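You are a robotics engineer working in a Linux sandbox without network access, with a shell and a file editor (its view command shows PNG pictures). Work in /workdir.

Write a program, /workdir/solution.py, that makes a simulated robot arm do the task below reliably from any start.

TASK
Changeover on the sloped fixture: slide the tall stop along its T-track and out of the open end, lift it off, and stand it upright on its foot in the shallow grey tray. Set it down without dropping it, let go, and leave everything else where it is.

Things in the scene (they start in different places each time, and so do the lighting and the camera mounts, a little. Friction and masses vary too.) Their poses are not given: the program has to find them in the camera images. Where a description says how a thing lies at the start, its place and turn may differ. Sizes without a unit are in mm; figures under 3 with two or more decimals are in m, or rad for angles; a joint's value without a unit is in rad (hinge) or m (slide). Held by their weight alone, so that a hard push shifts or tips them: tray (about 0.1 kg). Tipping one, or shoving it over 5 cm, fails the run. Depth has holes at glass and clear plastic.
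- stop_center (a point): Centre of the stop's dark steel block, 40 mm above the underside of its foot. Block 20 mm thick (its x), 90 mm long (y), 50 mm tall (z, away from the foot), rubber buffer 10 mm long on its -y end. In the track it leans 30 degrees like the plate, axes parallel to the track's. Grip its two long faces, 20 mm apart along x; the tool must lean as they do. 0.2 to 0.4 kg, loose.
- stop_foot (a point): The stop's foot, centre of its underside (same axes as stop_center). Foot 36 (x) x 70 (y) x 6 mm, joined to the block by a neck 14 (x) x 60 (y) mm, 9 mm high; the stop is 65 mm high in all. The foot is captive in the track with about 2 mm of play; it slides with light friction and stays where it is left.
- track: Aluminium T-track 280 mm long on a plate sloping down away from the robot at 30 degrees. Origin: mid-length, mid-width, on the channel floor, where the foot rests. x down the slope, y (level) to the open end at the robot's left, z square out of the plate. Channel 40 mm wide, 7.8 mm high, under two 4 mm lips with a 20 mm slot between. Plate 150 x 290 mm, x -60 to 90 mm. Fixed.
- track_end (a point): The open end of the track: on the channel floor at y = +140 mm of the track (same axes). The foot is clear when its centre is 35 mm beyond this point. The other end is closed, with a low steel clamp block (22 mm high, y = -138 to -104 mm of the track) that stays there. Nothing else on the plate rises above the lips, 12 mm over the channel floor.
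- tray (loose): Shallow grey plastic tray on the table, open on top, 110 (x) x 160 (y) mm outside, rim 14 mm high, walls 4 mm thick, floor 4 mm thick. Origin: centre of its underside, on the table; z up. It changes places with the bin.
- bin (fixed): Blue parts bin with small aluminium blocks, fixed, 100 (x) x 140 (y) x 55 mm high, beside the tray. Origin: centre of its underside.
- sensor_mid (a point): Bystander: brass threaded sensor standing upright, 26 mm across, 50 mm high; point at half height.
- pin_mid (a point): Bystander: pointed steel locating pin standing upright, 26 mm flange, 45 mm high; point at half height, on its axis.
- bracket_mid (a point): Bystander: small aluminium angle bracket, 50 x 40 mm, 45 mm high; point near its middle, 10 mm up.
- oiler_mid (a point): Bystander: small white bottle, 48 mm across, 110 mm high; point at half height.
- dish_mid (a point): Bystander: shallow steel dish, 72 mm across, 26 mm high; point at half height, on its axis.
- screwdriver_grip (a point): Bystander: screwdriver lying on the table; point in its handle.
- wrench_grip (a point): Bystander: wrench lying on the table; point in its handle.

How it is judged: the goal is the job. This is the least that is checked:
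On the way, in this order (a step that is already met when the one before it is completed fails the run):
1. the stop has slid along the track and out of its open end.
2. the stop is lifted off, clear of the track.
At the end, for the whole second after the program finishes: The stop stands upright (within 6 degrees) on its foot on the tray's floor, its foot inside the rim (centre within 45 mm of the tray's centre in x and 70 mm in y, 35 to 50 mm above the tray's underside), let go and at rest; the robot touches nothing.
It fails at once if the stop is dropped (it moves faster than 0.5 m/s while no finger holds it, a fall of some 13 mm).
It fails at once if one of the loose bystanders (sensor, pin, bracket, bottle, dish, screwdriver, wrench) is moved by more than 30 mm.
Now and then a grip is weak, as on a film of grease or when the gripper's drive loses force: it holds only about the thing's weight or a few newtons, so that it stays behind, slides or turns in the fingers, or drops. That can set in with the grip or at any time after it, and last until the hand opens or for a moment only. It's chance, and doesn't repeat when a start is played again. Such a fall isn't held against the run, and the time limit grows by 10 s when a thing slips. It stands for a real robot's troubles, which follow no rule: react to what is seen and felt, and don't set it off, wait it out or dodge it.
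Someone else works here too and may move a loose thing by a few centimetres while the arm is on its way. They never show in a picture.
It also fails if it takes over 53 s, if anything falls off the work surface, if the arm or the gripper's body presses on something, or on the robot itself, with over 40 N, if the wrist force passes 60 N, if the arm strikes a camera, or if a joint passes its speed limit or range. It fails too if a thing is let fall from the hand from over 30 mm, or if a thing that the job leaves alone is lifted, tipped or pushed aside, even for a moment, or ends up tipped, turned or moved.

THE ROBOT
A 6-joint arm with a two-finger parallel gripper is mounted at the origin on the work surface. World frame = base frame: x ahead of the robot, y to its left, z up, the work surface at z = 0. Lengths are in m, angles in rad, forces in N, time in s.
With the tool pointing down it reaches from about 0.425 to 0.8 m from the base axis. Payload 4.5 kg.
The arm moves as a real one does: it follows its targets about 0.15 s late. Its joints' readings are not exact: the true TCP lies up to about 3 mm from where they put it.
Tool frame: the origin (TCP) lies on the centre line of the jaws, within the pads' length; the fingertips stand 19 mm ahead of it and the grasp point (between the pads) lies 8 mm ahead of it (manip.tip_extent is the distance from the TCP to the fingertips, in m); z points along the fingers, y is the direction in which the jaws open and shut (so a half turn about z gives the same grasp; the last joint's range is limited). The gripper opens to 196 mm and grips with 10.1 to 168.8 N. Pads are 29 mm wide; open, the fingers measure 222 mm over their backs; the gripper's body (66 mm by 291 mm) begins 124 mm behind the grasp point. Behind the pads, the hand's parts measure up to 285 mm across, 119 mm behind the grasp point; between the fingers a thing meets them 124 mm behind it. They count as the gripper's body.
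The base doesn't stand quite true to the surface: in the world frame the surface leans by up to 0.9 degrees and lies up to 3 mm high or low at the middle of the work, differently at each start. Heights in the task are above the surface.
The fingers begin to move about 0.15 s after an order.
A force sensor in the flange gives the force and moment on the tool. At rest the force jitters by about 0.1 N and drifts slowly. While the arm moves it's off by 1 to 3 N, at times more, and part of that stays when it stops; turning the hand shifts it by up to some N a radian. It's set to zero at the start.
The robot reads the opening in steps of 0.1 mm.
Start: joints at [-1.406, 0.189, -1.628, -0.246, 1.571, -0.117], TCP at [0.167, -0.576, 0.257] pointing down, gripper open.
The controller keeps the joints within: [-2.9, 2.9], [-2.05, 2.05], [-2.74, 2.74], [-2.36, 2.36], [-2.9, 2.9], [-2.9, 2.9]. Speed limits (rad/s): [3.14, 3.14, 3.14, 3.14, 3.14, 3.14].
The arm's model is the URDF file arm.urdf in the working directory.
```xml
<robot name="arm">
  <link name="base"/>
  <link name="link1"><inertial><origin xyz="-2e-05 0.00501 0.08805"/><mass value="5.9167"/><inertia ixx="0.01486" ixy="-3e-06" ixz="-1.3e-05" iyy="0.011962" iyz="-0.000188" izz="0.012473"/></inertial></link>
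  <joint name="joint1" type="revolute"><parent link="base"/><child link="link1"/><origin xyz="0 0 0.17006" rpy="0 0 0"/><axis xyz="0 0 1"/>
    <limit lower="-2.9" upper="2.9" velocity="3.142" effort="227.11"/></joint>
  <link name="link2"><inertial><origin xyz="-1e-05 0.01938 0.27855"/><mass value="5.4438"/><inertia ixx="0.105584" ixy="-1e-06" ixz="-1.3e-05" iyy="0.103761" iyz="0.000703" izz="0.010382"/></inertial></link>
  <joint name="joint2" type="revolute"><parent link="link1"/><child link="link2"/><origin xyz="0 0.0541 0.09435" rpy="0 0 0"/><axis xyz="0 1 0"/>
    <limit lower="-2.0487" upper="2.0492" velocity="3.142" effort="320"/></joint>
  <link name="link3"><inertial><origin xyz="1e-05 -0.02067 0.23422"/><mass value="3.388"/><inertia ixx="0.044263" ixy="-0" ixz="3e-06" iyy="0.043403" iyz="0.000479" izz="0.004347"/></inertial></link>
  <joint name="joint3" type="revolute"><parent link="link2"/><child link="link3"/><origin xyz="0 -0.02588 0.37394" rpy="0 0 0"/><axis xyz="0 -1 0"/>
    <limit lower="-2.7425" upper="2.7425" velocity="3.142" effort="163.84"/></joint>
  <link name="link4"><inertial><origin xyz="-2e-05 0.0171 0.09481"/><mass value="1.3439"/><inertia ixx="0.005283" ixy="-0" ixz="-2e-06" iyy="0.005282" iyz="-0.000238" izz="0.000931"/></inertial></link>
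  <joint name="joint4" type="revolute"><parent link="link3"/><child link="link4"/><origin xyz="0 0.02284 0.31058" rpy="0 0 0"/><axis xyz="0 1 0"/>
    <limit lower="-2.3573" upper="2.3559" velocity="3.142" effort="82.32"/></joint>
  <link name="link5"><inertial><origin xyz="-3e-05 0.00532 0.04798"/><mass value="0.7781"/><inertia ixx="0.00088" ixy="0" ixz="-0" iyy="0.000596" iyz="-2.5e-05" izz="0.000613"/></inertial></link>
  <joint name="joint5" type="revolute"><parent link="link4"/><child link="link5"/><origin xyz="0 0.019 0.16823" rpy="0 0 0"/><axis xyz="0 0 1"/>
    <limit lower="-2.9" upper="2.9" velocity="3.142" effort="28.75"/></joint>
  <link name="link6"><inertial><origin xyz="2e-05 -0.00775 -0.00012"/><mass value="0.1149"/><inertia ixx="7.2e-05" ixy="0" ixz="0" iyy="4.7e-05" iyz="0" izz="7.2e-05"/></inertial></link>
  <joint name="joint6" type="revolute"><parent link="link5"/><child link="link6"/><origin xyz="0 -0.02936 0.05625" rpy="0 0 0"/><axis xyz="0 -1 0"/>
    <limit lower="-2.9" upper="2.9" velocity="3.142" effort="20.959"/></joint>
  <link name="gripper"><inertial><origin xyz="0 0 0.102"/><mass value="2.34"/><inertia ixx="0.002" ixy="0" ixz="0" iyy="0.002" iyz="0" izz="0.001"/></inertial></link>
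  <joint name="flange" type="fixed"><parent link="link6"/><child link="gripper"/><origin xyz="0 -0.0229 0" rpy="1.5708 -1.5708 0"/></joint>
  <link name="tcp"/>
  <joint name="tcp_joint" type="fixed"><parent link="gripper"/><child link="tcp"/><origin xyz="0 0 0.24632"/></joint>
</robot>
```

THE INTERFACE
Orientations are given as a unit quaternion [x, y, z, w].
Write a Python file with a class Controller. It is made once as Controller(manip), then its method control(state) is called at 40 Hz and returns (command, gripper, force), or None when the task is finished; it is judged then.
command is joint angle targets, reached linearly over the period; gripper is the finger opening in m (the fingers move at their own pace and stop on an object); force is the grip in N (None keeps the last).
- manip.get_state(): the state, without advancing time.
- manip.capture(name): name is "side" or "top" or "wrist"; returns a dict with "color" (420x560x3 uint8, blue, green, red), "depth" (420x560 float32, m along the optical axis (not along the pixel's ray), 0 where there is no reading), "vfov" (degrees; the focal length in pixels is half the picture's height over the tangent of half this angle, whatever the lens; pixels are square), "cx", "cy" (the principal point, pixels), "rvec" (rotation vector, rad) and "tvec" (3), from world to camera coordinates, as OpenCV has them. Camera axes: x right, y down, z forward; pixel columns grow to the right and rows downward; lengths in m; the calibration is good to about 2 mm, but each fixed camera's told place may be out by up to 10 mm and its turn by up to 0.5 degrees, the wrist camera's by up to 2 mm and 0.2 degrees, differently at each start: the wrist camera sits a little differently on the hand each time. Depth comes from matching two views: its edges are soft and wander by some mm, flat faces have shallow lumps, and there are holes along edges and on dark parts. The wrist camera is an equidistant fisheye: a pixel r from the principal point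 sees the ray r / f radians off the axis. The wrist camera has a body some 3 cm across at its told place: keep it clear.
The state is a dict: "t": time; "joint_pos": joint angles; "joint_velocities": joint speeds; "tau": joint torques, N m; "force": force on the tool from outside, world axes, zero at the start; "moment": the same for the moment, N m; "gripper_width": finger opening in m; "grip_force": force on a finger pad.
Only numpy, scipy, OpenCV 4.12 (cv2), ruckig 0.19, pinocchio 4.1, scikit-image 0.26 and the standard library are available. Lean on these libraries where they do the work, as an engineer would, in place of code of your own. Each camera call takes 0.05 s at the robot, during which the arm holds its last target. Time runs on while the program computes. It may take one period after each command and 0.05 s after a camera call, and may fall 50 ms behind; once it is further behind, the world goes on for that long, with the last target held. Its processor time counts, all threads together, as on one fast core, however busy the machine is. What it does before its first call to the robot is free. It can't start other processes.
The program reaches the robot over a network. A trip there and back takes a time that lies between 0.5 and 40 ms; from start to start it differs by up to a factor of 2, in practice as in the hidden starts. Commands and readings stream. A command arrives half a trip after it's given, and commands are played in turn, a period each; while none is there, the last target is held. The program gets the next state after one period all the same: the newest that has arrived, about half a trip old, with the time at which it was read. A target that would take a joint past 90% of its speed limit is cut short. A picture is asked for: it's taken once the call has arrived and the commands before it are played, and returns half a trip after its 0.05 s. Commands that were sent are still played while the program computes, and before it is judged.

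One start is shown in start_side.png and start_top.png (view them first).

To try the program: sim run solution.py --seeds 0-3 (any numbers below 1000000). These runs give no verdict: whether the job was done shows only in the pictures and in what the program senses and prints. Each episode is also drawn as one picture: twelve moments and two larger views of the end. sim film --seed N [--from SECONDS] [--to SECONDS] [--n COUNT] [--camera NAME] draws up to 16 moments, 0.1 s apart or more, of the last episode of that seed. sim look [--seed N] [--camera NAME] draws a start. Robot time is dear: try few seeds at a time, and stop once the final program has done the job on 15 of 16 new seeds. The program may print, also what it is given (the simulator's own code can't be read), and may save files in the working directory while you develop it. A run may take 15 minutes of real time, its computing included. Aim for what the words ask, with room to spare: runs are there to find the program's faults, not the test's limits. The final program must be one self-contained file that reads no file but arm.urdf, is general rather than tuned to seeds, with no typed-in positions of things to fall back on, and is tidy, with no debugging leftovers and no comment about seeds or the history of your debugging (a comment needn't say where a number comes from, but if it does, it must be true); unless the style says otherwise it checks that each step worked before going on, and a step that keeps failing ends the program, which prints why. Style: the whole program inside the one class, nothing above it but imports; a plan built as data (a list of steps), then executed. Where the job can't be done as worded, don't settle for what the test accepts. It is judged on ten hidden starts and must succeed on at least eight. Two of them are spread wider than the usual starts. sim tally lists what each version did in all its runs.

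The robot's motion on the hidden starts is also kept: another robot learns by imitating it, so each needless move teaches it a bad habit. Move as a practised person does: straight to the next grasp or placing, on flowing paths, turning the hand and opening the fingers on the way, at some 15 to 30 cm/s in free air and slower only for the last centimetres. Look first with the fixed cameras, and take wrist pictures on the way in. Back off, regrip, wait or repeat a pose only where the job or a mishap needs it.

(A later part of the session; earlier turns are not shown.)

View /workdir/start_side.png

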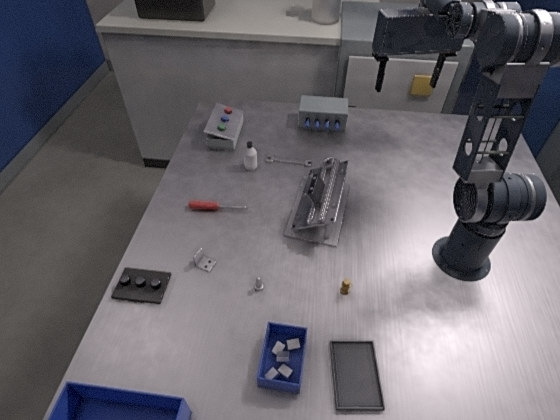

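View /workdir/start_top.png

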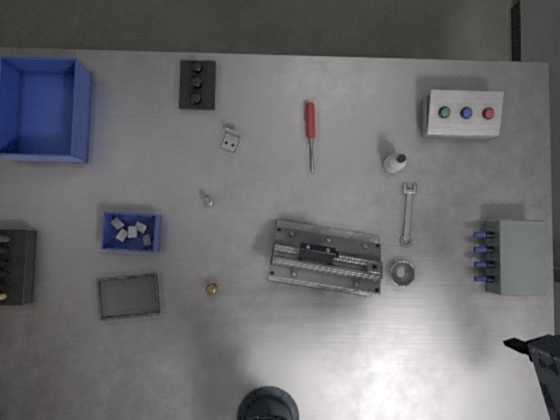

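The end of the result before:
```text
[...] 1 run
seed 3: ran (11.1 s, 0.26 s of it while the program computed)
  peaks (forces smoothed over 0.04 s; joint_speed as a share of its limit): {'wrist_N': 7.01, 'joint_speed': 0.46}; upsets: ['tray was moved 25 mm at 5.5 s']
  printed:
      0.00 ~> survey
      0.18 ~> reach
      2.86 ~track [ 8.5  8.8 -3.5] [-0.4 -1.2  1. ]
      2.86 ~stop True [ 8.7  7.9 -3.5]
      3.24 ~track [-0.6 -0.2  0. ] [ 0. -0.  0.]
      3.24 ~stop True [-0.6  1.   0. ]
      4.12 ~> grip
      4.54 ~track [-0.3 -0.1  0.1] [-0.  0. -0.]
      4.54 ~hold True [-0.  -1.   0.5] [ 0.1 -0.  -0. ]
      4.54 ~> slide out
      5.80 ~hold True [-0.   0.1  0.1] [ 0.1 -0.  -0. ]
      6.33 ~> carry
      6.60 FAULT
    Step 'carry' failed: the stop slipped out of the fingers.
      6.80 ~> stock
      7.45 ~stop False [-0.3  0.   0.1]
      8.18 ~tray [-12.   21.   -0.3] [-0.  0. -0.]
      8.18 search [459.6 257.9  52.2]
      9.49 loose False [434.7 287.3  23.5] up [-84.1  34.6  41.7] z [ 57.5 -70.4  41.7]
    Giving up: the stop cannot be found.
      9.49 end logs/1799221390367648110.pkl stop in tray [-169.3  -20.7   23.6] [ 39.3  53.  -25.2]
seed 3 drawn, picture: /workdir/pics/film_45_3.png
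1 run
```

View /workdir/pics/film_45_3.png

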